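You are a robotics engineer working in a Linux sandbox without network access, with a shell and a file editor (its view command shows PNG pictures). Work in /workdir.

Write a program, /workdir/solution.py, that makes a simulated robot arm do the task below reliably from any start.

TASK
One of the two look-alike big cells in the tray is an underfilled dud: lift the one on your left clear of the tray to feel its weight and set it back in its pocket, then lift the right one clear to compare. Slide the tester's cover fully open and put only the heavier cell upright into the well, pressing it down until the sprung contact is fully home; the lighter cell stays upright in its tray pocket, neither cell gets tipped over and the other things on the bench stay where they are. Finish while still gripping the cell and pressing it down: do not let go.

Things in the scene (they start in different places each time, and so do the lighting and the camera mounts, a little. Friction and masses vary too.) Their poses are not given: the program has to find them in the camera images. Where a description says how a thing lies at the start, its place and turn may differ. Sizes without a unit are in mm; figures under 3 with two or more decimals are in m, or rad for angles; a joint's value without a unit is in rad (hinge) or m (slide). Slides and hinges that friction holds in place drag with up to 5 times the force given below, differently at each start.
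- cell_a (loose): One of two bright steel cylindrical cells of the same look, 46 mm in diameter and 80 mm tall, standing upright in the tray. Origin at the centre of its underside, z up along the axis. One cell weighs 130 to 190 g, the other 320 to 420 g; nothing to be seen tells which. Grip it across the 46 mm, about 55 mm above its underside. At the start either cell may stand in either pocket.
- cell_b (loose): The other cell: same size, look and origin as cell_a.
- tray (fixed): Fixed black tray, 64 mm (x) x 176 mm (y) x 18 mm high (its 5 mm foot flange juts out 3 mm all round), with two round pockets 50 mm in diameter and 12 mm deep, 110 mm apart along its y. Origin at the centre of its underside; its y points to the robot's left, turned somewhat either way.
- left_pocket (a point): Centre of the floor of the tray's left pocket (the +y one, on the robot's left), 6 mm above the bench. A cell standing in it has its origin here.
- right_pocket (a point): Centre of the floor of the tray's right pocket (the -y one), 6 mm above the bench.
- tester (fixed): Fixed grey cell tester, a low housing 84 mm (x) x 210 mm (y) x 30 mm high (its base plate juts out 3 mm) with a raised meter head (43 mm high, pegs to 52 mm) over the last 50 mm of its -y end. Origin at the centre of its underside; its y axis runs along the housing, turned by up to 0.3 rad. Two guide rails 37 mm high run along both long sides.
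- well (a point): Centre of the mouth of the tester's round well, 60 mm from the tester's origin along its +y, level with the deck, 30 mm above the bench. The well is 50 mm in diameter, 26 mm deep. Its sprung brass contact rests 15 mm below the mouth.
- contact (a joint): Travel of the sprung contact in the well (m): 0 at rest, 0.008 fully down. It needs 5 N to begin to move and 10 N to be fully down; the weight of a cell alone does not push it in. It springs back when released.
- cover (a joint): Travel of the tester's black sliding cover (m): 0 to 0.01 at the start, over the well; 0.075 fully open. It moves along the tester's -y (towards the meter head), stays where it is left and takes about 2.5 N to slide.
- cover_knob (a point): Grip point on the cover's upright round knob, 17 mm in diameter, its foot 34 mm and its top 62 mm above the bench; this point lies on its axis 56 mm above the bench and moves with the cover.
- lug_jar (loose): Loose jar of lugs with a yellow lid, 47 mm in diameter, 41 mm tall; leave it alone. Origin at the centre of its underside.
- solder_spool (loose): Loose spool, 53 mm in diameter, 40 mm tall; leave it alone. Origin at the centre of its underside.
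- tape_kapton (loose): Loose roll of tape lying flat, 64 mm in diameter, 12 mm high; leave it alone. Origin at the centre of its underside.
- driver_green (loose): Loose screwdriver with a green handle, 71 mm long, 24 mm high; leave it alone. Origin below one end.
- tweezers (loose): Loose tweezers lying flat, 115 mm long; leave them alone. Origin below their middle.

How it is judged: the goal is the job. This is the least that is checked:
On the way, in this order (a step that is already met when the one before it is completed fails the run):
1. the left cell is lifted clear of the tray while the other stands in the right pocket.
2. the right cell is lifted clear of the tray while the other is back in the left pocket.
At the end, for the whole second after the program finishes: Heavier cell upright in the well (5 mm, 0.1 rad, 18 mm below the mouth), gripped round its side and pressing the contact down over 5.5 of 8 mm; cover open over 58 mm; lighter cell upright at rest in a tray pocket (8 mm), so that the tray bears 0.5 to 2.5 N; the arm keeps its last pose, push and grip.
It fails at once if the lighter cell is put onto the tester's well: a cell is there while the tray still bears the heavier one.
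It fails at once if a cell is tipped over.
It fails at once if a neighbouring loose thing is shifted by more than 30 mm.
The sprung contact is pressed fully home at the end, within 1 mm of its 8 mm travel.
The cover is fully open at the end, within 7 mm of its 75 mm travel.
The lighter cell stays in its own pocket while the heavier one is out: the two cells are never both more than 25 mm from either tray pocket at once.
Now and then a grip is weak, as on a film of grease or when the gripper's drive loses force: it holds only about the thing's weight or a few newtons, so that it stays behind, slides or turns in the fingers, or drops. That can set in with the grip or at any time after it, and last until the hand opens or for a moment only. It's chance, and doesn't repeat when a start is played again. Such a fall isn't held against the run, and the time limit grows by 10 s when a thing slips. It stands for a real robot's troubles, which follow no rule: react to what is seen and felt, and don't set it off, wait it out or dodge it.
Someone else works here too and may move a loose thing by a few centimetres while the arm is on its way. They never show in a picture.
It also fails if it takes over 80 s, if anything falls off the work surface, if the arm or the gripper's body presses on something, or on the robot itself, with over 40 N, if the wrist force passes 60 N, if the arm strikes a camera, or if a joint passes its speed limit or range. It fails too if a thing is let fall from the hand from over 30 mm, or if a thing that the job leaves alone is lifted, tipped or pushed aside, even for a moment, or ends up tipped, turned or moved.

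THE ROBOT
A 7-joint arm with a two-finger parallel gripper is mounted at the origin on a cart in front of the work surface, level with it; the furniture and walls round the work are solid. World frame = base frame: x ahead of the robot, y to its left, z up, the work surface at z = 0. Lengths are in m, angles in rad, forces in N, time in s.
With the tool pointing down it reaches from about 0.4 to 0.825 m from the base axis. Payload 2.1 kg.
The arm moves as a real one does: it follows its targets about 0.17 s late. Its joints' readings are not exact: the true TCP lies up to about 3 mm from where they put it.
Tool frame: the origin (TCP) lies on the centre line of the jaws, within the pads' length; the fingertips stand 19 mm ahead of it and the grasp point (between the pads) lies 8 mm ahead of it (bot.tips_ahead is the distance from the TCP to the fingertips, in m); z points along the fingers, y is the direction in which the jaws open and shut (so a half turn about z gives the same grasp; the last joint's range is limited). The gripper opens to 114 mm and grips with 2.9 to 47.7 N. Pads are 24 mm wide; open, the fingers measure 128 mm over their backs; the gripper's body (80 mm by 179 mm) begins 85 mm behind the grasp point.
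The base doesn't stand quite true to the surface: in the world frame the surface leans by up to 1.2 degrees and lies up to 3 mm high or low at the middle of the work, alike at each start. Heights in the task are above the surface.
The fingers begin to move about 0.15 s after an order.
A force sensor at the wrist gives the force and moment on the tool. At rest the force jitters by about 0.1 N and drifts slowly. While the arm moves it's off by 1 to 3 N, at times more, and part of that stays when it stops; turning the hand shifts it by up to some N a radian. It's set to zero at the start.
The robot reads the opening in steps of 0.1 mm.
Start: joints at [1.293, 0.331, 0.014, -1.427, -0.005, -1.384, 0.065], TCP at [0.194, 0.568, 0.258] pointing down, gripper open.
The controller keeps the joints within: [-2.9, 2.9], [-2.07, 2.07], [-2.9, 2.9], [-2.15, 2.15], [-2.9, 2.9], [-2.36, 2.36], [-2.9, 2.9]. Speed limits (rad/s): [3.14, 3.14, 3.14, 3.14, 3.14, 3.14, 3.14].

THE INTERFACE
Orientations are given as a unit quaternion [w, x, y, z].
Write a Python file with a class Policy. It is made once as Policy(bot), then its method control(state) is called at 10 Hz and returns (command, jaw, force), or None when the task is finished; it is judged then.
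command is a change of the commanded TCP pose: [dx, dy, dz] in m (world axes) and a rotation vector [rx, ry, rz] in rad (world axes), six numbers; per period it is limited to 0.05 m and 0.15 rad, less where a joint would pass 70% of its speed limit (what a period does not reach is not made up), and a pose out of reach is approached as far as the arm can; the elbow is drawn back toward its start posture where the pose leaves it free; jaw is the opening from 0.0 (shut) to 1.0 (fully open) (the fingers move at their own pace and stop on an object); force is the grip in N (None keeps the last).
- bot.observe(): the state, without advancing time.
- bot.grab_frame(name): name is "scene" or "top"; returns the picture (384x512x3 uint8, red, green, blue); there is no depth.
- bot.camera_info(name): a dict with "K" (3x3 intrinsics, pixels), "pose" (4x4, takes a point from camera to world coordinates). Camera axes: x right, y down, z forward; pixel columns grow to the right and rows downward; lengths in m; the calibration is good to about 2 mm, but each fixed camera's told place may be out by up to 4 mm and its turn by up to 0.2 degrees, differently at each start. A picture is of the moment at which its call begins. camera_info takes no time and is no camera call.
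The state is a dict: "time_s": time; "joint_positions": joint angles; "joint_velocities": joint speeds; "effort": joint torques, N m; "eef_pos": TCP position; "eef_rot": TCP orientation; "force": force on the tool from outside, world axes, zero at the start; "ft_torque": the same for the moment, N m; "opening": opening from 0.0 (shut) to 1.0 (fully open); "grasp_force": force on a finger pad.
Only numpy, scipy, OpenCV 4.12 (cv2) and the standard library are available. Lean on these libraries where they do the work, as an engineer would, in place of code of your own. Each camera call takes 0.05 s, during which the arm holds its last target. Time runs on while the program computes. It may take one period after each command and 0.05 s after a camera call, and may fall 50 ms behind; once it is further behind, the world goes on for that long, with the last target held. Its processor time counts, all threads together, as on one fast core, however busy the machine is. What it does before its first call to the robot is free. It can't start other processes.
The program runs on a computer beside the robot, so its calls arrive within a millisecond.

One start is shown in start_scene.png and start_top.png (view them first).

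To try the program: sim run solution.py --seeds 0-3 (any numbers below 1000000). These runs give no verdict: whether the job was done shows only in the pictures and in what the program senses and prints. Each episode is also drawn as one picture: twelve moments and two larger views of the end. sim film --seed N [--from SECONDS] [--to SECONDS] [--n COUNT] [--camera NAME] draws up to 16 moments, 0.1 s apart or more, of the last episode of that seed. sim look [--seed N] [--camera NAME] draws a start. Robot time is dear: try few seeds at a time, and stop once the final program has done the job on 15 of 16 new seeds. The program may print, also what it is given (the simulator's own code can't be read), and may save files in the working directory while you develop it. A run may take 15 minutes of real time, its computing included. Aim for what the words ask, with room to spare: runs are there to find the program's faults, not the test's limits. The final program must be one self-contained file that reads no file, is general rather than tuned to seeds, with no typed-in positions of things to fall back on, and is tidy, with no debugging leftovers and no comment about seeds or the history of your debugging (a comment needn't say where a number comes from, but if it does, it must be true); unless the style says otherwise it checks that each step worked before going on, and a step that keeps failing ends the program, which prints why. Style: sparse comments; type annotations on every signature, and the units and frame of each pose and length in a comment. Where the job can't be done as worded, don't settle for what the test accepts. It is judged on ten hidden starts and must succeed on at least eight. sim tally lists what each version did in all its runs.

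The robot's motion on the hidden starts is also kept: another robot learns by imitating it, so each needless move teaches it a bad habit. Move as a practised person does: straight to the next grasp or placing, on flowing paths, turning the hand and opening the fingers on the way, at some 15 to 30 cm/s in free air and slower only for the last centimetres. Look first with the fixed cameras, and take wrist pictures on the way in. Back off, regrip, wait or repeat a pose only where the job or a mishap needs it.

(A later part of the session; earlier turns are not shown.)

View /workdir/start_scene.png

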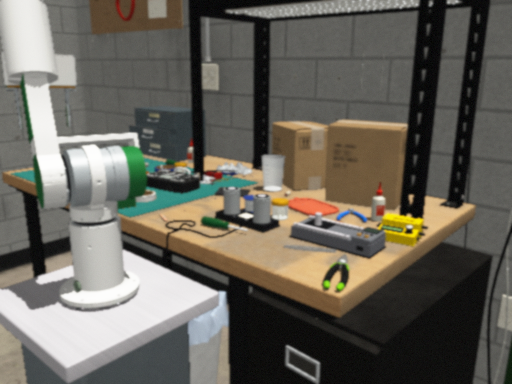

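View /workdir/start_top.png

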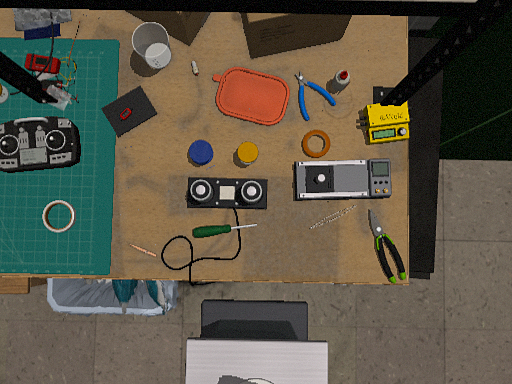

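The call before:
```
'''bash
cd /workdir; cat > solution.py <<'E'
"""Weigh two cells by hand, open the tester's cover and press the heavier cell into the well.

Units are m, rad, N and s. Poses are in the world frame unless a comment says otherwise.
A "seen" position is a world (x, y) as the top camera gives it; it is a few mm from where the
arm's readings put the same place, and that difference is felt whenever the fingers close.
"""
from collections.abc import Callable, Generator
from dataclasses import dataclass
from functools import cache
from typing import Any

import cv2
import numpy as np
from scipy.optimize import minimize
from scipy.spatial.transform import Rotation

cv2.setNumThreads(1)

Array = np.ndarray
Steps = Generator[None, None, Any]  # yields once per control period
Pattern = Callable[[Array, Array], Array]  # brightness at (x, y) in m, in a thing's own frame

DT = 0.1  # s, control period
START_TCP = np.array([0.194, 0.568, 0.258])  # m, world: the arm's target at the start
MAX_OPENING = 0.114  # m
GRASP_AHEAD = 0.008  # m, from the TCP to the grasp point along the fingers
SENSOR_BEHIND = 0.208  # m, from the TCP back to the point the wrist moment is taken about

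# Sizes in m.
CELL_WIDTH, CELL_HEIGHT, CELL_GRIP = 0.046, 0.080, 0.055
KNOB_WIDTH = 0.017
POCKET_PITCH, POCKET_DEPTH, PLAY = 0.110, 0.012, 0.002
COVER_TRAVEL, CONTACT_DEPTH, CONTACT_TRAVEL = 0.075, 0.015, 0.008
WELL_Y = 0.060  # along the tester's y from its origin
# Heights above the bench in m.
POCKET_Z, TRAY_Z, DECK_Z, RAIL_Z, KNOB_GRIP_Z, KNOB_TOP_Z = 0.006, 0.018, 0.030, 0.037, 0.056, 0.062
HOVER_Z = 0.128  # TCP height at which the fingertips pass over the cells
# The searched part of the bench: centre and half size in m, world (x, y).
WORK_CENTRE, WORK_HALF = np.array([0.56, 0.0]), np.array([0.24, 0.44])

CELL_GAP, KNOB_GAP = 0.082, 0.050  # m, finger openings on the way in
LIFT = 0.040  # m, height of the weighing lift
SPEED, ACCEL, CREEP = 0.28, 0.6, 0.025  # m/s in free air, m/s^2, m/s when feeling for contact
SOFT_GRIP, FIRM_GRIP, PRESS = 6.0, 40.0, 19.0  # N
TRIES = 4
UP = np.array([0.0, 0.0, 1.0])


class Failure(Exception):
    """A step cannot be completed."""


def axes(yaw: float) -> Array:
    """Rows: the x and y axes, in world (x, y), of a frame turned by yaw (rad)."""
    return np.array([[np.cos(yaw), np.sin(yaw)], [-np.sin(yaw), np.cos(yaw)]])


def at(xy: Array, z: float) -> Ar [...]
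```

```text
0 0.077 0.284 [-0.54 -5.16] [[0.86]] 0.32705757
1 0.082 0.082 [-0.72 -4.29] [[0.85]] 0.32055104
2 0.079 0.283 [-0.96 -4.87] [[0.88]] 0.31241697
3 0.077 -0.126 [-0.44 -5.49] [[0.83]] 0.32334918
4 0.066 0.280 [-0.41 -5.53] [[0.82]] 0.31904086
5 0.079 -0.065 [-0.22 -5.18] [[0.81]] 0.308582
6 0.080 -0.267 [-0.8  -3.71] [[0.83]] 0.31600776
7 0.068 0.299 [-0.38 -5.45] [[0.83]] 0.31679913
8 0.074 -0.146 [-0.41 -4.87] [[0.82]] 0.32512942
9 0.077 -0.110 [-0.74 -5.53] [[0.83]] 0.32450628
10 0.084 -0.213 [-0.81 -5.85] [[0.86]] 0.31923455
11 0.070 0.105 [-0.51 -4.25] [[0.87]] 0.3252569
seed 0: ran (24.38 s, 0.08 s of it while the program computed)
  peaks : {'wrist_N': 24.98, 'joint_speed': 0.3}
    Left cell 1.81 N, right cell 3.20 N.
    The right cell is pressed home in the well.
    hops [] shift [-3.9 -0.9] cover left 0.4 base z 7.6 F [-4.8  1.6 23.6] xy [ 0.483 -0.079]
seed 0 drawn, picture: /workdir/pics/film_16_0.png
 0.00 run            194.0  568.0  258.0 |  -2.1   1.9  -3.3 |   0.0   0.0   0.0 | -0.00 -0.00 -0.01 | 114.0 0.0
 0.23 reach_/glide   195.6  565.7  257.2 |  -3.5   4.2  -2.4 |  -0.6  -0.2  -0.1 | -0.02  0.02  0.00 | 114.0 0.0
 0.33 reach_/glide   200.5  558.7  254.6 |  -6.7  10.6   0.6 |  -0.3   0.3   0.4 |  0.02  0.01 -0.01 | 111.1 0.0
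 0.43 reach_/glide   208.7  547.0  250.4 | -12.9  17.5   3.9 |  -0.3  -0.1   0.4 |  0.01  0.02 -0.00 | 99.3 0.0
 0.53 reach_/glide   220.1  530.7  244.5 | -18.4  24.2   6.8 |  -0.9   0.8  -1.1 |  0.00  0.06 -0.00 | 86.4 0.0
 0.63 reach_/glide   234.6  509.9  237.0 | -22.3  30.9   9.7 |  -0.9   1.0  -0.3 |  0.01  0.04  0.00 | 82.6 0.0
 0.73 reach_/glide   250.0  488.1  229.2 | -24.6  34.9  11.3 |  -1.3  -0.4  -0.0 |  0.01  0.02 -0.00 | 82.1 0.0
 0.83 reach_/glide   265.3  466.2  221.3 | -25.0  36.2  12.0 |  -1.7  -0.5   0.3 |  0.01  0.04 -0.01 | 82.0 0.0
 0.93 reach_/glide   280.6  444.3  213.4 | -24.3  36.3  12.3 |  -0.8  -0.3  -1.1 | -0.03  0.05  0.01 | 82.0 0.0
 1.03 reach_/glide   295.9  422.4  205.5 | -23.1  35.7  12.4 |  -0.4   0.6   0.8 | -0.02  0.01  0.01 | 82.0 0.0
 1.13 reach_/glide   311.2  400.5  197.6 | -23.3  36.0  12.4 |  -0.3   0.7  -0.2 |  0.00  0.04  0.00 | 82.0 0.0
 1.23 reach_/glide   326.5  378.7  189.7 | -23.2  35.9  12.5 |  -0.9   0.4  -0.2 | -0.03  0.04  0.00 | 82.0 0.0
 1.33 reach_/glide   341.9  356.8  181.8 | -23.1  36.0  12.5 |  -2.2   0.2  -0.3 | -0.01  0.05  0.01 | 82.0 0.0
 1.43 reach_/glide   357.2  334.9  173.9 | -23.1  36.0  12.5 |  -0.8  -0.9  -0.3 | -0.02  0.06  0.00 | 82.0 0.0
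 1.53 reach_/glide   372.5  313.0  166.0 | -23.0  36.0  12.5 |  -2.1   0.6  -0.4 | -0.03  0.07 -0.00 | 82.0 0.0
 1.63 reach_/glide   387.8  291.2  158.1 | -23.0  36.0  13.3 |  -1.2  -0.0   0.9 | -0.02  0.04  0.01 | 82.0 0.0
 1.78 reach_/glide   403.1  269.3  150.2 | -17.8  27.3  12.4 |  -2.6  -0.0  -0.0 | -0.04  0.05 -0.00 | 82.0 0.0
 1.88 reach_/glide   417.9  248.1  142.6 | -23.2  33.9  13.6 |  -1.7  -0.0  -0.1 | -0.01  0.10 -0.01 | 82.0 0.0
 1.98 reach_/glide   429.7  231.4  135.8 | -19.9  31.4  13.2 |  -1.8  -0.4   0.1 | -0.02  0.07  0.01 | 82.0 0.0
 2.08 reach_/glide   438.0  219.4  126.1 | -14.1  23.4  15.8 |  -1.7  -0.9   0.2 | -0.07  0.04 -0.00 | 82.0 0.0
 2.18 reach_/glide   443.5  211.6  112.5 |  -9.7  17.3  20.5 |  -2.4  -0.3   0.0 | -0.05  0.07  0.01 | 82.0 0.0
 2.28 reach_/glide   446.0  208.0   95.7 |  -4.9  10.6  25.7 |  -1.1   0.3   0.7 | -0.04  0.06  0.00 | 82.0 0.0
 2.38 reach_/glide   446.2  207.7   80.9 |  -0.6   3.8  26.0 |  -2.1  -1.0  -0.4 | -0.05  0.08  0.00 | 82.0 0.0
 2.48 reach_/glide   446.2  207.7   72.0 |   1.1   0.7  20.2 |  -2.1  -0.6  -0.5 | -0.03  0.07  0.01 | 82.0 0.0
 2.58 reach_/glide   446.2  207.7   69.0 |   1.1  -0.0  11.4 |  -1.9  -0.3  -0.2 | -0.03  0.08 -0.00 | 82.0 0.0
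 2.68 close_/settle  446.2  207.7   69.0 |   0.5  -0.1   4.4 |  -2.0  -0.3  -0.6 | -0.02  0.08 -0.00 | 82.0 0.0
 2.78 grasp/close_   446.2  207.7   69.0 |   0.3   0.0   1.5 |  -1.5  -0.2  -0.6 | -0.02  0.06 -0.01 | 82.0 0.0
 2.88 grasp/close_   446.2  207.7   69.0 |   0.1   0.2   0.4 |  -1.9  -0.5   0.1 | -0.02  0.09  0.01 | 79.1 0.0
 2.98 grasp/close_   446.2  207.7   69.0 |  -0.1   0.2   0.0 |  -1.7  -0.3   0.2 | -0.03  0.06 -0.01 | 67.3 0.0
 3.08 grasp/close_   446.2  207.7   69.0 |  -0.1   0.1  -0.2 |  -1.5  -0.2   0.0 | -0.01  0.07  0.00 | 53.9 0.0
 3.18 grasp/close_   446.2  207.7   69.0 |  -1.2  -0.4  -0.4 |  -2.2  -0.4   1.6 |  0.02  0.08 -0.00 | 46.1 6.0
 3.28 grasp/close_   446.2  207.7   69.0 |  -1.1  -0.4  -0.4 |  -2.3  -0.3   3.3 |  0.02  0.12  0.02 | 45.7 39.9
 3.38 weigh/glide    444.5  207.3   72.3 |   0.6   0.0  -3.7 |  -2.9  -0.4   4.8 |  0.00  0.25  0.02 | 45.7 39.9
 3.48 weigh/glide    443.9  207.1   82.4 |   1.2   0.3 -13.3 |  -2.0  -0.1  -2.4 | -0.02  0.06  0.01 | 45.7 39.9
 3.58 weigh/glide    443.6  207.0   95.2 |  -1.6  -1.3 -20.4 |  -2.0  -0.4  -2.4 | -0.02  0.10  0.00 | 45.7 39.9
 3.68 weigh/glide    443.6  207.0  105.2 |  -1.8  -1.9 -19.7 |  -1.9  -0.5  -1.5 | -0.04  0.08  0.00 | 45.7 39.9
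 3.78 weigh/glide    443.6  207.0  108.6 |  -0.8  -1.5 -11.7 |  -1.8  -0.7  -0.6 | -0.04  0.07  0.00 | 45.7 39.9
 3.88 weigh/settle   443.6  207.0  108.6 |  -0.2  -0.6  -4.6 |  -1.6  -0.4  -1.3 | -0.02  0.08 -0.00 | 45.7 39.9
 3.98 weigh/settle   443.6  207.0  108.6 |  -0.6   0.1  -1.9 |  -2.1  -0.1  -1.3 | -0.01  0.07  0.01 | 45.7 39.9
 4.08 run/weigh      443.6  207.0  108.6 |  -0.7   0.2  -1.1 |  -2.0  -0.2  -1.6 | -0.01  0.08  0.00 | 45.7 39.9
 4.18 run/weigh      443.6  207.0  108.6 |  -0.6   0.2  -0.9 |  -1.9  -0.2  -1.7 | -0.02  0.07 -0.01 | 45.7 39.9
 4.28 run/weigh      443.6  207.0  108.6 |  -0.5   0.1  -0.7 |  -1.8  -0.1  -1.7 | -0.03  0.06 -0.00 | 45.7 39.9
 4.38 run/weigh      443.6  207.0  108.6 |  -0.3   0.1  -0.5 |  -2.0  -0.2  -1.8 | -0.02  0.07 -0.01 | 45.7 39.9
 4.48 set_do/glide   443.6  207.0  105.9 |  -0.1   0.1   2.2 |  -1.8  -0.1  -1.8 | -0.02  0.06  0.00 | 45.7 39.9
 4.58 set_do/glide   443.6  207.0   97.8 |   0.6   0.5  10.2 |  -1.9  -0.3  -1.5 | -0.02  0.09  0.00 | 45.7 39.9
 4.68 set_do/glide   443.6  207.0   87.7 |   2.7   1.3  16.1 |  -1.5  -0.8  -0.9 |  0.02 -0.00  0.00 | 45.7 39.9
 4.78 set_do/glide   443.6  207.0   82.6 |   1.4   0.7  12.1 |  -2.2  -0.7  -1.9 | -0.03  0.08  0.00 | 45.7 39.9
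 4.88 weigh/set_do   443.6  207.0   90.8 |   0.3   0.1  -2.9 |  -1.8  -0.6  -2.1 | -0.02  0.09  0.01 | 45.7 39.9
 4.98 weigh/set_do   443.6  207.0   88.3 |  -0.3  -0.1  -0.8 |  -1.7  -0.2  -1.8 | -0.03  0.07  0.01 | 45.7 39.9
 5.08 weigh/set_do   443.6  207.0   85.8 |  -0.1   0.1   1.6 |  -1.8  -0.3  -1.8 | -0.03  0.07  0.01 | 45.7 39.9
 5.18 weigh/set_do   443.6  207.0   83.4 |   0.3   0.2   3.5 |  -1.9  -0.7  -1.4 | -0.02  0.08  0.01 | 45.7 39.9
 5.28 weigh/set_do   443.6  207.0   82.8 |   0.1   0.2   2.1 |  -1.7  -0.5  -1.6 | -0.02  0.07  0.01 | 45.7 39.9
 5.38 weigh/set_do   443.6  207.0   81.0 |  -0.0   0.0   2.4 |  -1.8  -0.0  -1.3 | -0.01  0.08  0.00 | 45.7 39.9
 5.48 weigh/set_do   443.6  207.0   79.4 |  -0.1  -0.0   2.3 |  -1.9  -0.5  -1.4 | -0.02  0.07  0.00 | 45.7 39.9
 5.58 weigh/set_do   443.6  207.0   77.8 |  -0.2  -0.0   2.3 |  -2.0  -0.3  -1.3 | -0.04  0.06  0.00 | 45.7 39.9
 5.68 weigh/set_do   443.6  207.0   76.0 |  -0.2  -0.1   2.3 |  -1.6  -0.2  -1.2 | -0.02  0.09  0.01 | 45.7 39.9
 5.78 weigh/set_do   443.6  207.0   74.3 |  -0.2  -0.1   2.2 |  -1.7  -0.6  -1.3 | -0.03  0.08  0.02 | 45.7 39.9
 5.88 weigh/set_do   443.6  207.0   72.5 |  -0.2  -0.1   2.2 |  -1.7  -0.5  -1.1 | -0.02  0.05  0.02 | 45.7 39.9
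 5.98 weigh/set_do   443.6  207.0   70.8 |  -0.2  -0.1   2.3 |  -1.7  -0.2  -1.2 | -0.02  0.07  0.01 | 45.7 39.9
 6.08 weigh/set_do   443.6  207.0   69.1 |  -0.2  -0.1   2.2 |  -1.8   0.1  -1.7 | -0.01  0.07  0.00 | 45.7 39.9
 6.18 weigh/set_do   443.6  207.0   67.6 |  -0.2  -0.2   2.0 |  -1.9  -0.2  -1.2 | -0.04  0.05  0.01 | 45.7 39.9
 6.28 weigh/releas   443.4  206.8   69.6 |   0.1  -0.0  -1.0 |  -2.0  -0.3   0.2 | -0.04  0.10  0.00 | 45.7 39.9
 6.38 weigh/releas   443.4  206.8   69.6 |   0.1   0.0  -1.1 |  -1.8  -0.3  -0.1 | -0.02  0.06  0.01 | 48.6 0.0
 6.48 weigh/releas   443.4  206.8   69.6 |   0.2   0.1  -1.1 |  -1.9  -0.2   0.0 | -0.00  0.06 -0.01 | 60.3 0.0
 6.63 reach_/glide   443.9  204.2   69.6 |  -0.7   2.4  -1.3 |  -2.0  -0.0   0.1 | -0.01  0.07 -0.00 | 79.0 0.0
 6.73 reach_/glide   445.5  196.2   69.5 |  -2.2   8.6  -1.6 |  -1.9  -0.2   0.1 | -0.01  0.08  0.02 | 81.6 0.0
 6.83 reach_/glide   448.1  183.0   69.5 |  -4.5  17.9  -1.4 |  -1.7  -0.2   0.1 | -0.00  0.08 -0.00 | 82.0 0.0
 6.93 reach_/glide   451.7  164.5   69.4 |  -6.0  26.4  -1.0 |  -2.0   0.3   0.6 |  0.01  0.08 -0.00 | 82.0 0.0
 7.03 reach_/glide   456.2  142.0   69.2 |  -6.8  32.5  -0.7 |  -1.4  -0.7   0.3 |  0.01  0.08  0.01 | 82.0 0.0
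 7.13 reach_/glide   459.8  123.5   69.1 |  -6.3  31.1  -0.6 |  -2.4   0.2   1.0 | -0.03  0.07 -0.01 | 82.0 0.0
 7.23 reach_/glide   462.4  110.3   69.1 |  -4.6  23.3  -0.6 |  -1.6   0.4  -0.4 | -0.05  0.04 -0.02 | 82.0 0.0
 7.33 reach_/glide   464.0  102.4   69.0 |  -3.3  15.5  -0.6 |  -1.5  -0.8  -0.1 | -0.04  0.08  0.01 | 82.0 0.0
 7.43 reach_/glide   464.5   99.7   69.0 |  -1.8   7.5  -0.6 |  -1.9  -0.3  -0.0 | -0.06  0.08  0.01 | 82.0 0.0
 7.53 close_/settle  464.5   99.7   69.0 |  -0.8   2.2  -0.6 |  -1.6  -0.1   0.0 | -0.04  0.06 -0.01 | 82.0 0.0
 7.63 grasp/close_   464.5   99.7   69.0 |  -0.4   0.6  -0.5 |  -1.8  -0.0  -0.1 | -0.03  0.06 -0.01 | 82.0 0.0
 7.73 grasp/close_   464.5   99.7   69.0 |  -0.3   0.1  -0.5 |  -1.7   0.2  -0.0 | -0.01  0.07 -0.00 | 79.1 0.0
 7.83 grasp/close_   464.5   99.7   69.0 |  -0.3  -0.2  -0.4 |  -1.7   0.1   0.0 | -0.00  0.08 -0.00 | 67.3 0.0
 7.93 grasp/close_   464.5   99.7   69.0 |  -0.3  -0.5  -0.4 |  -1.6   0.2  -0.0 | -0.00  0.08 -0.00 | 53.9 0.0
 8.03 grasp/close_   464.5   99.7   69.0 |  -0.0  -0.6  -0.4 |  -1.5  -0.3  -0.9 | -0.03 -0.00  0.00 | 46.0 6.0
 8.13 grasp/close_   464.5   99.7   69.0 |  -0.0  -0.6  -0.4 |  -1.6  -0.3  -0.3 | -0.06  0.01 -0.01 | 45.5 40.0
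 8.23 weigh/glide    464.5   99.5   72.4 |   0.0  -0.2  -3.7 |  -1.3  -0.3  -2.2 | -0.05 -0.03 -0.01 | 45.5 40.0
 8.33 weigh/glide    464.5   99.3   82.4 |  -1.6   0.0 -12.5 |  -0.9  -1.0  -3.5 | -0.05 -0.09 -0.00 | 45.5 40.0
 8.43 weigh/glide    464.5   99.2   95.2 |  -2.0  -0.5 -19.0 |  -0.5  -1.0  -4.1 | -0.11 -0.43  0.03 | 45.5 40.0
 8.53 weigh/glide    464.5   99.2  105.2 |  -3.9  -0.6 -18.6 |  -2.1   0.6  -3.9 |  0.03  0.11 -0.01 | 45.5 40.0
 8.63 weigh/glide    464.5   99.2  108.6 |  -3.3  -1.2 -11.3 |  -1.8  -1.6  -3.6 | -0.08  0.08  0.01 | 45.5 40.0
 8.73 weigh/settle   464.5   99.2  108.6 |   0.6  -0.3  -4.3 |   0.1   0.2  -2.7 |  0.02 -0.14  0.00 | 45.5 40.0
 8.83 weigh/settle   464.5   99.2  108.6 |  -0.2  -0.7  -1.7 |  -2.1  -0.1  -3.4 | -0.00  0.10 -0.01 | 45.5 40.0
 8.93 run/weigh      464.5   99.2  108.6 |  -0.4  -0.6  -1.1 |  -2.2  -0.3  -3.2 | -0.03  0.07  0.01 | 45.5 40.0
 9.03 run/weigh      464.5   99.2  108.6 |  -0.5   0.2  -0.8 |  -2.0  -0.5  -3.0 | -0.01  0.05  0.01 | 45.5 40.0
 9.13 run/weigh      464.5   99.2  108.6 |  -0.5   0.4  -0.7 |  -2.0  -0.4  -3.2 | -0.03  0.07 -0.00 | 45.5 40.0
 9.23 run/weigh      464.5   99.2  108.6 |  -0.4   0.3  -0.6 |  -2.1  -0.4  -3.3 | -0.03  0.09 -0.01 | 45.5 40.0
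 9.33 set_do/glide   464.5   99.2  105.9 |  -0.2   0.2   2.1 |  -1.8  -0.4  -3.3 | -0.03  0.06  0.00 | 45.5 40.0
 9.43 set_do/glide   464.5   99.2   97.8 |   0.4   0.3  10.1 |  -2.1  -0.3  -2.8 | -0.03  0.10 -0.01 | 45.5 40.0
 9.53 set_do/glide   464.5   99.2   87.7 |   2.5   0.5  16.1 |  -1.5  -0.4  -2.9 | -0.05  0.07  0.00 | 45.5 40.0
 9.63 set_do/glide   464.5   99.2   82.6 |   2.1   0.5  12.3 |  -1.1  -0.6  -3.1 | -0.03  0.09  0.01 | 45.5 40.0
 9.73 weigh/set_do   464.5   99.2   90.9 |  -0.0  -0.0  -3.1 |  -1.8  -0.4  -4.4 | -0.03  0.09  0.02 | 45.5 40.0
 9.83 weigh/set_do   464.5   99.2   88.4 |  -0.5  -0.2  -1.0 |  -1.8  -0.4  -3.4 | -0.04  0.06  0.01 | 45.5 40.0
 9.93 weigh/set_do   464.5   99.2   85.9 |   0.1   0.0   1.4 |  -2.1  -0.3  -3.6 | -0.04  0.08  0.00 | 45.5 40.0
10.03 weigh/set_do   464.5   99.2   83.4 |   0.6   0.2   3.6 |  -1.8  -0.0  -3.2 | -0.03  0.08 -0.00 | 45.5 40.0
10.13 weigh/set_do   464.5   99.2   83.1 |   0.4   0.1   2.1 |  -1.5  -0.1  -3.5 | -0.01  0.07  0.01 | 45.5 40.0
10.23 weigh/set_do   464.5   99.2   81.2 |   0.2  -0.0   2.4 |  -2.1  -0.2  -3.1 | -0.02  0.09 -0.01 | 45.5 40.0
10.33 weigh/set_do   464.5   99.2   79.6 |   0.1  -0.1   2.4 |  -1.6  -0.4  -3.3 | -0.03  0.06  0.00 | 45.5 40.0
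10.43 weigh/set_do   464.5   99.2   78.0 |  -0.0  -0.2   2.2 |  -1.6  -0.2  -3.1 | -0.03  0.08  0.01 | 45.5 40.0
10.53 weigh/set_do   464.5   99.2   76.2 |  -0.1  -0.2   2.3 |  -1.7  -0.3  -3.0 | -0.02  0.07  0.01 | 45.5 40.0
10.63 weigh/set_do   464.5   99.2   74.5 |  -0.1  -0.2   2.3 |  -1.5  -0.7  -2.9 | -0.02  0.07 -0.00 | 45.5 40.0
10.73 weigh/set_do   464.5   99.2   72.8 |  -0.2  -0.1   2.2 |  -1.7  -0.5  -3.0 | -0.02  0.08 -0.01 | 45.5 40.0
10.83 weigh/set_do   464.5   99.2   71.0 |  -0.2  -0.1   2.3 |  -2.0  -0.4  -3.1 | -0.02  0.08  0.01 | 45.5 40.0
10.93 weigh/set_do   464.5   99.2   69.3 |  -0.2  -0.1   2.3 |  -1.7  -0.5  -3.4 | -0.03  0.07 -0.00 | 45.5 40.0
11.03 weigh/set_do   464.5   99.2   67.6 |  -0.2  -0.1   2.2 |  -1.7  -0.5  -3.1 | -0.02  0.06  0.00 | 45.5 40.0
11.13 weigh/set_do   464.5   99.2   67.6 |  -0.2  -0.2   1.0 |  -2.3  -0.6   0.7 |  0.01  0.08  0.02 | 45.5 40.0
11.23 weigh/releas   464.3   99.0   68.6 |  -0.0  -0.0  -0.0 |  -2.3  -0.0   2.4 |  0.05  0.08 -0.01 | 45.5 40.0
11.33 weigh/releas   464.3   99.0   68.6 |  -0.1  -0.1  -0.3 |  -2.2  -0.4  -0.3 | -0.04  0.09 -0.00 | 48.6 0.0
11.43 weigh/releas   464.3   99.0   68.6 |   0.1  -0.1  -0.5 |  -2.0  -0.3  -0.3 | -0.03  0.07  0.01 | 60.3 0.0
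11.53 open_c/slide_  464.3   99.0   71.5 |   0.7   0.1  -3.5 |  -1.7  -0.2   0.1 | -0.01  0.06 -0.00 | 73.6 0.0
11.63 open_c/slide_  464.3   99.0   80.3 |  -1.2  -0.3 -11.8 |  -1.9  -0.5   0.3 | -0.04  0.07  0.00 | 80.9 0.0
11.73 open_c/slide_  464.4   98.7   94.8 |  -3.6  -0.8 -21.2 |  -1.3  -1.0  -0.4 | -0.03  0.08 -0.00 | 81.9 0.0
11.83 open_c/slide_  464.9   94.5  110.2 |  -3.3   3.4 -24.5 |  -2.5  -0.7  -0.4 | -0.01  0.08 -0.01 | 82.0 0.0
11.93 open_c/slide_  466.0   85.4  120.0 |  -1.8  11.8 -19.9 |  -0.7  -0.8   0.4 |  0.00  0.07 -0.01 | 82.0 0.0
12.03 open_c/slide_  467.7   71.1  124.7 |  -2.6  21.0 -12.7 |  -2.2  -0.3  -0.3 |  0.04  0.08  0.00 | 82.0 0.0
12.13 open_c/slide_  469.9   52.8  124.3 |  -3.1  26.7  -4.6 |  -1.8  -0.1  -0.1 | -0.01  0.06 -0.01 | 82.0 0.0
12.23 open_c/slide_  472.8   28.8  122.3 |  -3.8  34.2   0.1 |  -2.2   0.3   0.6 |  0.00  0.08  0.00 | 82.0 0.0
12.33 open_c/slide_  476.1    1.5  120.1 |  -4.4  40.6   3.2 |  -1.9   0.5   1.0 | -0.00  0.09  0.00 | 82.0 0.0
12.43 open_c/slide_  479.3  -25.1  117.9 |  -4.7  42.3   4.3 |  -2.6   0.3   0.5 |  0.00  0.07 -0.01 | 82.0 0.0
12.53 open_c/slide_  481.9  -46.6  116.2 |  -4.1  37.7   4.3 |  -2.3   1.6   0.7 | -0.02  0.09  0.03 | 82.0 0.0
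12.63 open_c/slide_  483.9  -63.5  112.4 |  -3.6  29.3   6.1 |  -2.8  -0.4   0.8 | -0.08  0.11 -0.00 | 82.0 0.0
12.73 open_c/slide_  485.5  -76.3  103.5 |  -2.8  22.9  11.7 |  -2.4  -1.0   0.7 | -0.05  0.07 -0.00 | 82.0 0.0
12.83 open_c/slide_  486.4  -83.7   90.0 |  -1.8  15.2  18.7 |  -2.9  -0.6   0.8 | -0.05  0.10  0.02 | 79.1 0.0
12.93 open_c/slide_  486.6  -85.9   75.7 |   0.5   6.4  23.6 |  -2.1  -0.9   0.5 | -0.06  0.12  0.00 | 67.3 0.0
13.03 open_c/slide_  486.6  -85.9   66.9 |   1.5   0.7  19.1 |  -2.0  -1.0   0.3 | -0.04  0.08 -0.00 | 54.4 0.0
13.13 open_c/slide_  486.6  -85.9   64.0 |   0.7  -0.3  10.3 |  -2.2  -0.6   0.1 | -0.05  0.09  0.00 | 50.5 0.0
13.23 close_/settle  486.6  -85.9   64.0 |   0.3  -0.2   3.6 |  -2.1  -0.4  -0.4 | -0.01  0.10  0.01 | 50.1 0.0
13.33 slide_/close_  486.6  -85.9   64.0 |   0.2  -0.0   1.0 |  -2.4  -0.5   0.0 | -0.03  0.10  0.01 | 50.0 0.0
13.43 slide_/close_  486.6  -85.9   64.0 |   0.2   0.2   0.2 |  -2.6  -0.2   0.3 | -0.03  0.11 -0.00 | 47.1 0.0
13.53 slide_/close_  486.6  -85.9   64.0 |   0.1   0.2  -0.2 |  -2.5  -0.1   0.0 | -0.01  0.09 -0.00 | 35.3 0.0
13.63 slide_/close_  486.6  -85.9   64.0 |  -0.1   0.1  -0.5 |  -2.4  -0.4   0.1 | -0.03  0.08  0.01 | 22.0 0.0
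13.73 slide_/close_  486.6  -85.9   64.0 |  -0.6  -0.1  -0.6 |  -2.4  -0.4   1.9 | -0.02  0.09  0.01 | 16.9 6.0
13.83 slide_/close_  486.6  -85.9   64.0 |  -0.6  -0.1  -0.7 |  -2.7  -0.3   3.9 |  0.04  0.04  0.01 | 16.5 40.0
13.93 open_c/slide_  486.9  -89.0   64.2 |  -0.8   3.0  -0.9 |  -2.6   0.1   5.7 |  0.08  0.03  0.01 | 16.5 40.0
14.03 open_c/slide_  488.6  -94.7   64.5 |  -2.6   8.7  -1.2 |  -2.6   1.3   7.9 |  0.30 -0.01  0.02 | 16.5 40.0
14.13 open_c/slide_  491.1 -103.4   64.8 |  -5.1  17.2  -1.5 |  -2.8   6.1   5.1 |  1.28  0.04 -0.01 | 16.5 40.0
14.23 open_c/slide_  493.7 -112.0   65.1 |  -7.3  24.5  -1.8 |  -5.9  10.4   8.1 |  2.08  0.58 -0.01 | 16.5 40.0
14.33 open_c/slide_  496.2 -120.6   65.5 |  -7.8  26.2  -2.1 |  -5.8  10.1   7.7 |  2.05  0.60 -0.01 | 16.5 40.0
14.43 open_c/slide_  498.8 -129.3   65.9 |  -8.0  26.8  -2.4 |  -5.9  10.2   6.0 |  2.05  0.58 -0.02 | 16.5 40.0
14.53 open_c/slide_  501.3 -137.9   66.2 |  -8.1  27.2  -2.6 |  -5.5  10.3   6.3 |  2.06  0.58 -0.02 | 16.5 40.0
14.63 open_c/slide_  503.8 -146.5   66.5 |  -8.2  27.5  -2.8 |  -5.7   9.8   5.2 |  2.06  0.57 -0.03 | 16.5 40.0
14.73 open_c/slide_  506.3 -155.0   66.7 |  -8.3  27.6  -3.0 |  -6.0   9.8   5.3 |  2.05  0.57 -0.04 | 16.5 40.0
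14.83 open_c/slide_  508.1 -161.5   67.0 |  -7.8  25.7  -3.2 |  -6.3   9.9   4.4 |  2.01  0.56 -0.02 | 16.5 40.0
14.93 open_c/slide_  509.4 -165.8   67.2 |  -7.0  23.0  -3.3 |  -5.8   9.6   4.1 |  1.97  0.55 -0.00 | 16.5 40.0
15.03 open_c/slide_  510.2 -168.4   67.4 |  -6.2  20.2  -3.5 |  -5.8   9.4   3.9 |  1.94  0.54 -0.01 | 16.5 40.0
15.13 open_c/slide_  510.7 -170.1   67.6 |  -6.2  20.1  -3.7 |  -7.3  12.2   5.8 |  2.42  0.80 -0.02 | 16.5 40.0
15.23 open_c/slide_  511.1 -171.8   67.9 |  -6.6  21.7  -4.0 |  -8.3  13.9   7.3 |  2.86  1.04 -0.03 | 16.5 40.1
15.33 open_c/slide_  511.5 -173.6   68.2 |  -7.0  23.4  -4.3 |  -9.3  15.6   7.9 |  3.14  1.21 -0.04 | 16.5 40.1
15.43 open_c/releas  504.6 -150.2   63.9 |   0.0   0.0  -0.0 | -10.1  14.9  10.2 |  3.05  1.40 -0.05 | 16.5 40.1
15.53 open_c/releas  504.6 -150.2   63.9 |   1.8  -2.6  -0.8 |  -3.0  -1.9  -0.1 | -0.15  0.14 -0.01 | 19.5 0.0
15.63 open_c/releas  504.6 -150.2   63.9 |   0.3  -2.5  -1.6 |  -1.7  -0.1  -0.1 |  0.02  0.09  0.00 | 31.2 0.0
15.78 reach_/glide   504.6 -150.2   66.9 |  -1.2  -0.6  -4.2 |  -1.9  -0.2  -0.2 | -0.03  0.08 -0.00 | 51.2 0.0
15.88 reach_/glide   504.6 -150.2   75.8 |   0.4  -1.4 -11.0 |  -0.7  -0.5  -0.6 | -0.06 -0.00 -0.01 | 64.9 0.0
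15.98 reach_/glide   504.5 -150.1   90.7 |  -3.7  -0.5 -20.5 |  -2.2  -0.3  -0.6 | -0.02  0.10 -0.01 | 77.8 0.0
16.08 reach_/glide   504.0 -147.1  107.2 |  -2.6  -3.1 -25.2 |  -1.4  -0.5  -0.4 | -0.02  0.10 -0.01 | 81.5 0.0
16.18 reach_/glide   502.7 -138.9  119.3 |   1.3 -10.9 -21.9 |  -2.0  -1.2   0.6 | -0.06  0.08  0.01 | 82.0 0.0
16.28 reach_/glide   500.5 -125.6  126.2 |   2.5 -18.3 -15.2 |  -2.0  -1.3   0.0 | -0.08  0.09 -0.00 | 82.0 0.0
16.38 reach_/glide   497.5 -107.9  128.0 |   4.3 -25.0  -6.7 |  -3.0  -1.4   0.1 | -0.05  0.10  0.01 | 82.0 0.0
16.48 reach_/glide   493.7  -84.6  128.0 |   8.2 -32.8  -0.9 |  -1.7  -0.8  -0.2 | -0.06  0.10  0.01 | 82.0 0.0
16.58 reach_/glide   489.1  -57.2  128.0 |   9.3 -39.5   0.9 |  -2.5  -0.9  -0.3 | -0.05  0.08 -0.00 | 82.0 0.0
16.68 reach_/glide   484.6  -29.7  128.0 |   9.7 -42.0   1.4 |  -3.3  -0.3   0.3 | -0.05  0.10  0.00 | 82.0 0.0
16.78 reach_/glide   480.0   -2.2  128.0 |  10.1 -42.5   1.6 |  -2.5  -0.2   0.3 | -0.04  0.10  0.00 | 82.0 0.0
16.88 reach_/glide   475.5   25.3  128.0 |  10.2 -42.6   1.6 |  -1.1  -0.8   0.3 | -0.02  0.08  0.01 | 82.0 0.0
16.98 reach_/glide   471.3   50.7  128.0 |   9.8 -40.4   1.7 |  -1.7  -0.4   0.3 | -0.02  0.08 -0.01 | 82.0 0.0
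17.08 reach_/glide   468.0   70.3  127.2 |   8.7 -33.2   2.5 |  -2.0  -1.2   1.3 | -0.03  0.10 -0.00 | 82.0 0.0
17.18 reach_/glide   465.6   85.1  121.6 |   7.3 -24.8   7.4 |  -2.7   0.4   0.3 |  0.00  0.10 -0.00 | 82.0 0.0
17.28 reach_/glide   464.0   94.5  110.9 |   5.8 -16.7  15.0 |  -2.6   0.2   0.4 | -0.00  0.10  0.01 | 82.0 0.0
17.38 reach_/glide   463.3   98.8   95.8 |   4.7  -8.7  23.0 |  -2.1  -0.4  -0.0 |  0.00  0.09  0.00 | 82.0 0.0
17.48 reach_/glide   463.2   99.3   80.9 |   2.5  -2.6  24.5 |  -1.7   0.3  -0.7 | -0.01  0.09 -0.00 | 82.0 0.0
17.58 reach_/glide   463.2   99.3   72.0 |   1.4   0.3  19.1 |  -2.1   0.1  -0.6 | -0.01  0.09 -0.01 | 82.0 0.0
17.68 reach_/glide   463.2   99.3   69.0 |   0.6   1.4  10.5 |  -3.0   0.3  -0.2 | -0.00  0.09 -0.01 | 82.0 0.0
17.83 close_/settle  463.2   99.3   69.0 |   0.3  -0.0   2.1 |  -2.2   0.0   0.0 | -0.01  0.09  0.00 | 82.0 0.0
17.93 grasp/close_   463.2   99.3   69.0 |   0.4  -1.3   0.6 |  -2.1  -0.2   0.3 | -0.04  0.10 -0.00 | 82.0 0.0
18.03 grasp/close_   463.2   99.3   69.0 |   0.3  -0.9   0.0 |  -2.0  -0.4   0.3 | -0.03  0.09  0.00 | 79.1 0.0
18.13 grasp/close_   463.2   99.3   69.0 |  -0.0  -0.6  -0.3 |  -2.1  -0.3   0.3 | -0.03  0.09  0.01 | 67.3 0.0
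18.23 grasp/close_   463.2   99.3   69.0 |  -0.4  -0.4  -0.5 |  -2.2  -0.7   0.1 | -0.02  0.09 -0.00 | 53.9 0.0
18.33 grasp/close_   463.2   99.3   69.0 |  -0.3  -0.3  -0.6 |  -1.6  -0.7   0.8 | -0.02 -0.02 -0.00 | 46.0 6.0
18.43 grasp/close_   463.2   99.3   69.0 |  -0.3  -0.3  -0.6 |  -1.4  -0.5   1.9 | -0.01 -0.10 -0.01 | 45.5 40.0
18.53 carry/glide    462.8   99.1   72.1 |  -0.2  -0.1  -3.7 |  -1.2  -0.5   2.0 |  0.02 -0.16 -0.01 | 45.5 40.0
18.63 carry/glide    462.9   99.0   81.2 |  -0.6  -0.3 -12.5 |   1.0  -0.1  -5.0 |  0.04 -0.75 -0.02 | 45.5 40.0
18.73 carry/glide    462.9   99.0   96.5 |  -0.6  -0.2 -21.7 |   1.4  -0.1  -4.4 |  0.04 -0.85 -0.01 | 45.5 40.0
18.83 carry/glide    463.1   97.3  112.1 |  -5.0   0.7 -25.6 |  -2.6   1.1  -3.8 |  0.01  0.10  0.02 | 45.5 40.0
18.93 carry/glide    464.1   88.5  122.6 |  -6.5   8.4 -22.4 |  -2.1   0.3  -3.7 | -0.00  0.11  0.00 | 45.5 40.0
19.03 carry/glide    465.9   72.6  127.7 |  -4.8  22.0 -14.6 |  -2.5   1.6  -2.5 |  0.24  0.06  0.00 | 45.5 40.0
19.13 carry/glide    468.4   51.2  128.0 |  -5.0  30.5  -6.5 |  -2.8  -0.6  -2.6 |  0.04  0.09 -0.00 | 45.5 40.0
19.23 carry/glide    470.9   29.1  127.4 |  -5.3  34.2  -2.4 |  -3.4   0.3  -2.6 |  0.02  0.09  0.01 | 45.5 40.0
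19.33 carry/glide    473.4    7.1  126.8 |  -5.5  35.3  -0.1 |  -2.8  -0.9  -4.2 | -0.01  0.09  0.00 | 45.5 40.0
19.43 carry/glide    476.0  -15.0  126.2 |  -5.1  35.6   1.2 |  -2.5   0.0  -3.2 | -0.03  0.09 -0.00 | 45.5 40.0
19.53 carry/glide    478.5  -37.0  125.6 |  -5.2  35.8   1.5 |  -2.6  -0.6  -3.2 | -0.02  0.06  0.01 | 45.5 40.0
19.63 carry/glide    480.9  -58.3  123.3 |  -5.0  35.1   3.1 |  -2.6   0.5  -3.0 | -0.01  0.08  0.00 | 45.5 40.0
19.73 carry/glide    482.6  -72.9  116.6 |  -4.5  28.0   8.1 |  -2.8  -0.2  -2.6 | -0.02  0.08 -0.02 | 45.5 40.0
19.83 carry/glide    483.2  -78.4  107.0 |  -3.5  14.4  13.1 |  -2.7  -1.5  -3.5 | -0.14  0.07 -0.00 | 45.5 40.0
19.93 carry/glide    483.3  -78.6  101.4 |  -1.9   5.0  11.6 |  -2.5  -1.3  -3.3 | -0.13  0.12  0.00 | 45.5 40.0
20.03 load/insert    483.3  -78.6  109.0 |   1.1   1.0  -1.1 |  -1.3  -0.8  -3.9 | -0.09 -0.02  0.00 | 45.5 40.0
20.13 load/insert    483.3  -78.6  106.5 |  -0.0  -0.3   1.0 |  -2.2  -0.5  -2.8 | -0.06  0.10 -0.01 | 45.5 40.0
20.23 load/insert    483.3  -78.6  104.0 |   0.2  -0.1   3.3 |  -2.3  -0.3  -3.1 | -0.03  0.09 -0.00 | 45.5 40.0
20.33 load/insert    483.3  -78.6  103.3 |   0.9   0.0   2.4 |  -1.7  -0.5  -3.1 | -0.04  0.05  0.00 | 45.5 40.0
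20.43 load/insert    483.3  -78.6  101.7 |   0.3   0.1   2.3 |  -2.0  -0.4  -3.1 | -0.05  0.08  0.01 | 45.5 40.0
20.53 load/insert    483.3  -78.6   99.9 |   0.1   0.0   2.4 |  -1.9  -0.5  -3.0 | -0.02  0.08 -0.01 | 45.5 40.0
20.63 load/insert    483.3  -78.6   98.3 |  -0.0  -0.0   2.2 |  -1.9  -0.6  -3.4 | -0.04  0.08 -0.00 | 45.5 40.0
20.73 load/insert    483.3  -78.6   96.6 |  -0.1  -0.0   2.3 |  -2.3  -0.2  -3.3 | -0.01  0.08 -0.01 | 45.5 40.0
20.83 load/insert    483.3  -78.6   94.8 |  -0.2  -0.1   2.3 |  -2.2  -0.5  -2.7 | -0.03  0.08 -0.01 | 45.5 40.0
20.93 load/insert    483.3  -78.6   93.1 |  -0.2  -0.1   2.2 |  -2.3  -0.5  -3.4 | -0.03  0.10 -0.00 | 45.5 40.0
21.03 load/insert    483.3  -78.6   91.4 |  -0.2  -0.2   2.3 |  -2.2  -0.3  -3.1 | -0.04  0.09 -0.00 | 45.5 40.0
21.13 load/insert    483.3  -78.6   89.6 |  -0.2  -0.1   2.3 |  -2.1  -0.1  -3.0 | -0.03  0.09  0.01 | 45.5 40.0
21.23 load/insert    483.3  -78.6   87.9 |  -0.2  -0.1   2.3 |  -1.7  -0.4  -2.9 | -0.03  0.09 -0.00 | 45.5 40.0
21.33 load/insert    483.3  -78.6   86.1 |  -0.2  -0.1   2.2 |  -1.9  -0.2  -3.0 | -0.02  0.10 -0.01 | 45.5 40.0
21.43 load/insert    483.3  -78.6   84.4 |  -0.2  -0.1   2.3 |  -2.1  -0.1  -3.1 | -0.03  0.07  0.00 | 45.5 40.0
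21.53 load/insert    483.3  -78.6   82.6 |  -0.2  -0.2   2.3 |  -2.4  -0.0  -3.1 | -0.02  0.08  0.01 | 45.5 40.0
21.63 load/insert    483.3  -78.6   80.9 |  -0.2  -0.2   2.3 |  -2.0  -0.3  -3.4 | -0.05  0.07  0.01 | 45.5 40.0
21.73 load/insert    483.3  -78.6   79.1 |  -0.2  -0.2   2.3 |  -2.0  -0.1  -3.2 | -0.02  0.08  0.00 | 45.5 40.0
21.83 load/insert    483.3  -78.6   77.4 |  -0.2  -0.2   2.2 |  -1.7  -0.1  -2.9 | -0.03  0.08 -0.01 | 45.5 40.0
21.93 load/insert    483.3  -78.6   75.7 |  -0.2  -0.2   2.6 |  -2.1  -0.0   1.6 |  0.04  0.12  0.01 | 45.5 40.0
22.03 load/insert    483.3  -78.6   74.2 |  -0.2  -0.2   3.2 |  -2.3   0.0   2.7 |  0.02  0.11 -0.01 | 45.5 40.0
22.13 load/insert    483.3  -78.6   73.5 |  -0.2  -0.2   2.5 |  -2.2  -0.2   3.1 |  0.01  0.12  0.02 | 45.5 40.0
22.23 load/insert    483.3  -78.6   71.9 |  -0.2  -0.2   2.7 |  -2.6  -0.1   4.3 |  0.01  0.15 -0.00 | 45.5 40.0
22.33 insert/press   483.3  -78.6   69.6 |  -0.2  -0.2   3.5 |  -2.2   0.2   5.2 |  0.02  0.23 -0.01 | 45.5 40.0
22.43 insert/press   483.3  -78.6   68.1 |  -0.1  -0.2   3.1 |  -2.5   0.4   6.2 |  0.05  0.25 -0.00 | 45.5 40.0
22.53 insert/press   483.3  -78.6   66.2 |  -0.0  -0.3   4.0 |  -3.8   0.4  12.2 |  0.13  0.54  0.01 | 45.5 39.9
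22.63 insert/press   483.3  -78.6   65.9 |   0.0  -0.2   4.1 |  -6.0   0.6  19.3 |  0.19  1.01  0.02 | 45.5 39.9
22.73 insert/press   483.1  -78.7   66.1 |   0.3  -0.2   3.9 |  -7.0   1.2  21.4 |  0.29  1.25  0.02 | 45.5 39.9
22.83 insert/press   482.7  -78.7   66.4 |   0.7  -0.3   3.5 |  -7.0   1.3  23.2 |  0.30  1.31  0.02 | 45.5 39.9
22.93 insert/press   482.3  -78.6   66.9 |   1.0  -0.3   3.1 |  -7.1   1.5  24.2 |  0.33  1.30  0.02 | 45.5 39.9
23.03 insert/press   481.9  -78.5   67.3 |   1.4  -0.4   2.6 |  -6.9   1.3  23.9 |  0.31  1.23  0.02 | 45.5 39.9
```

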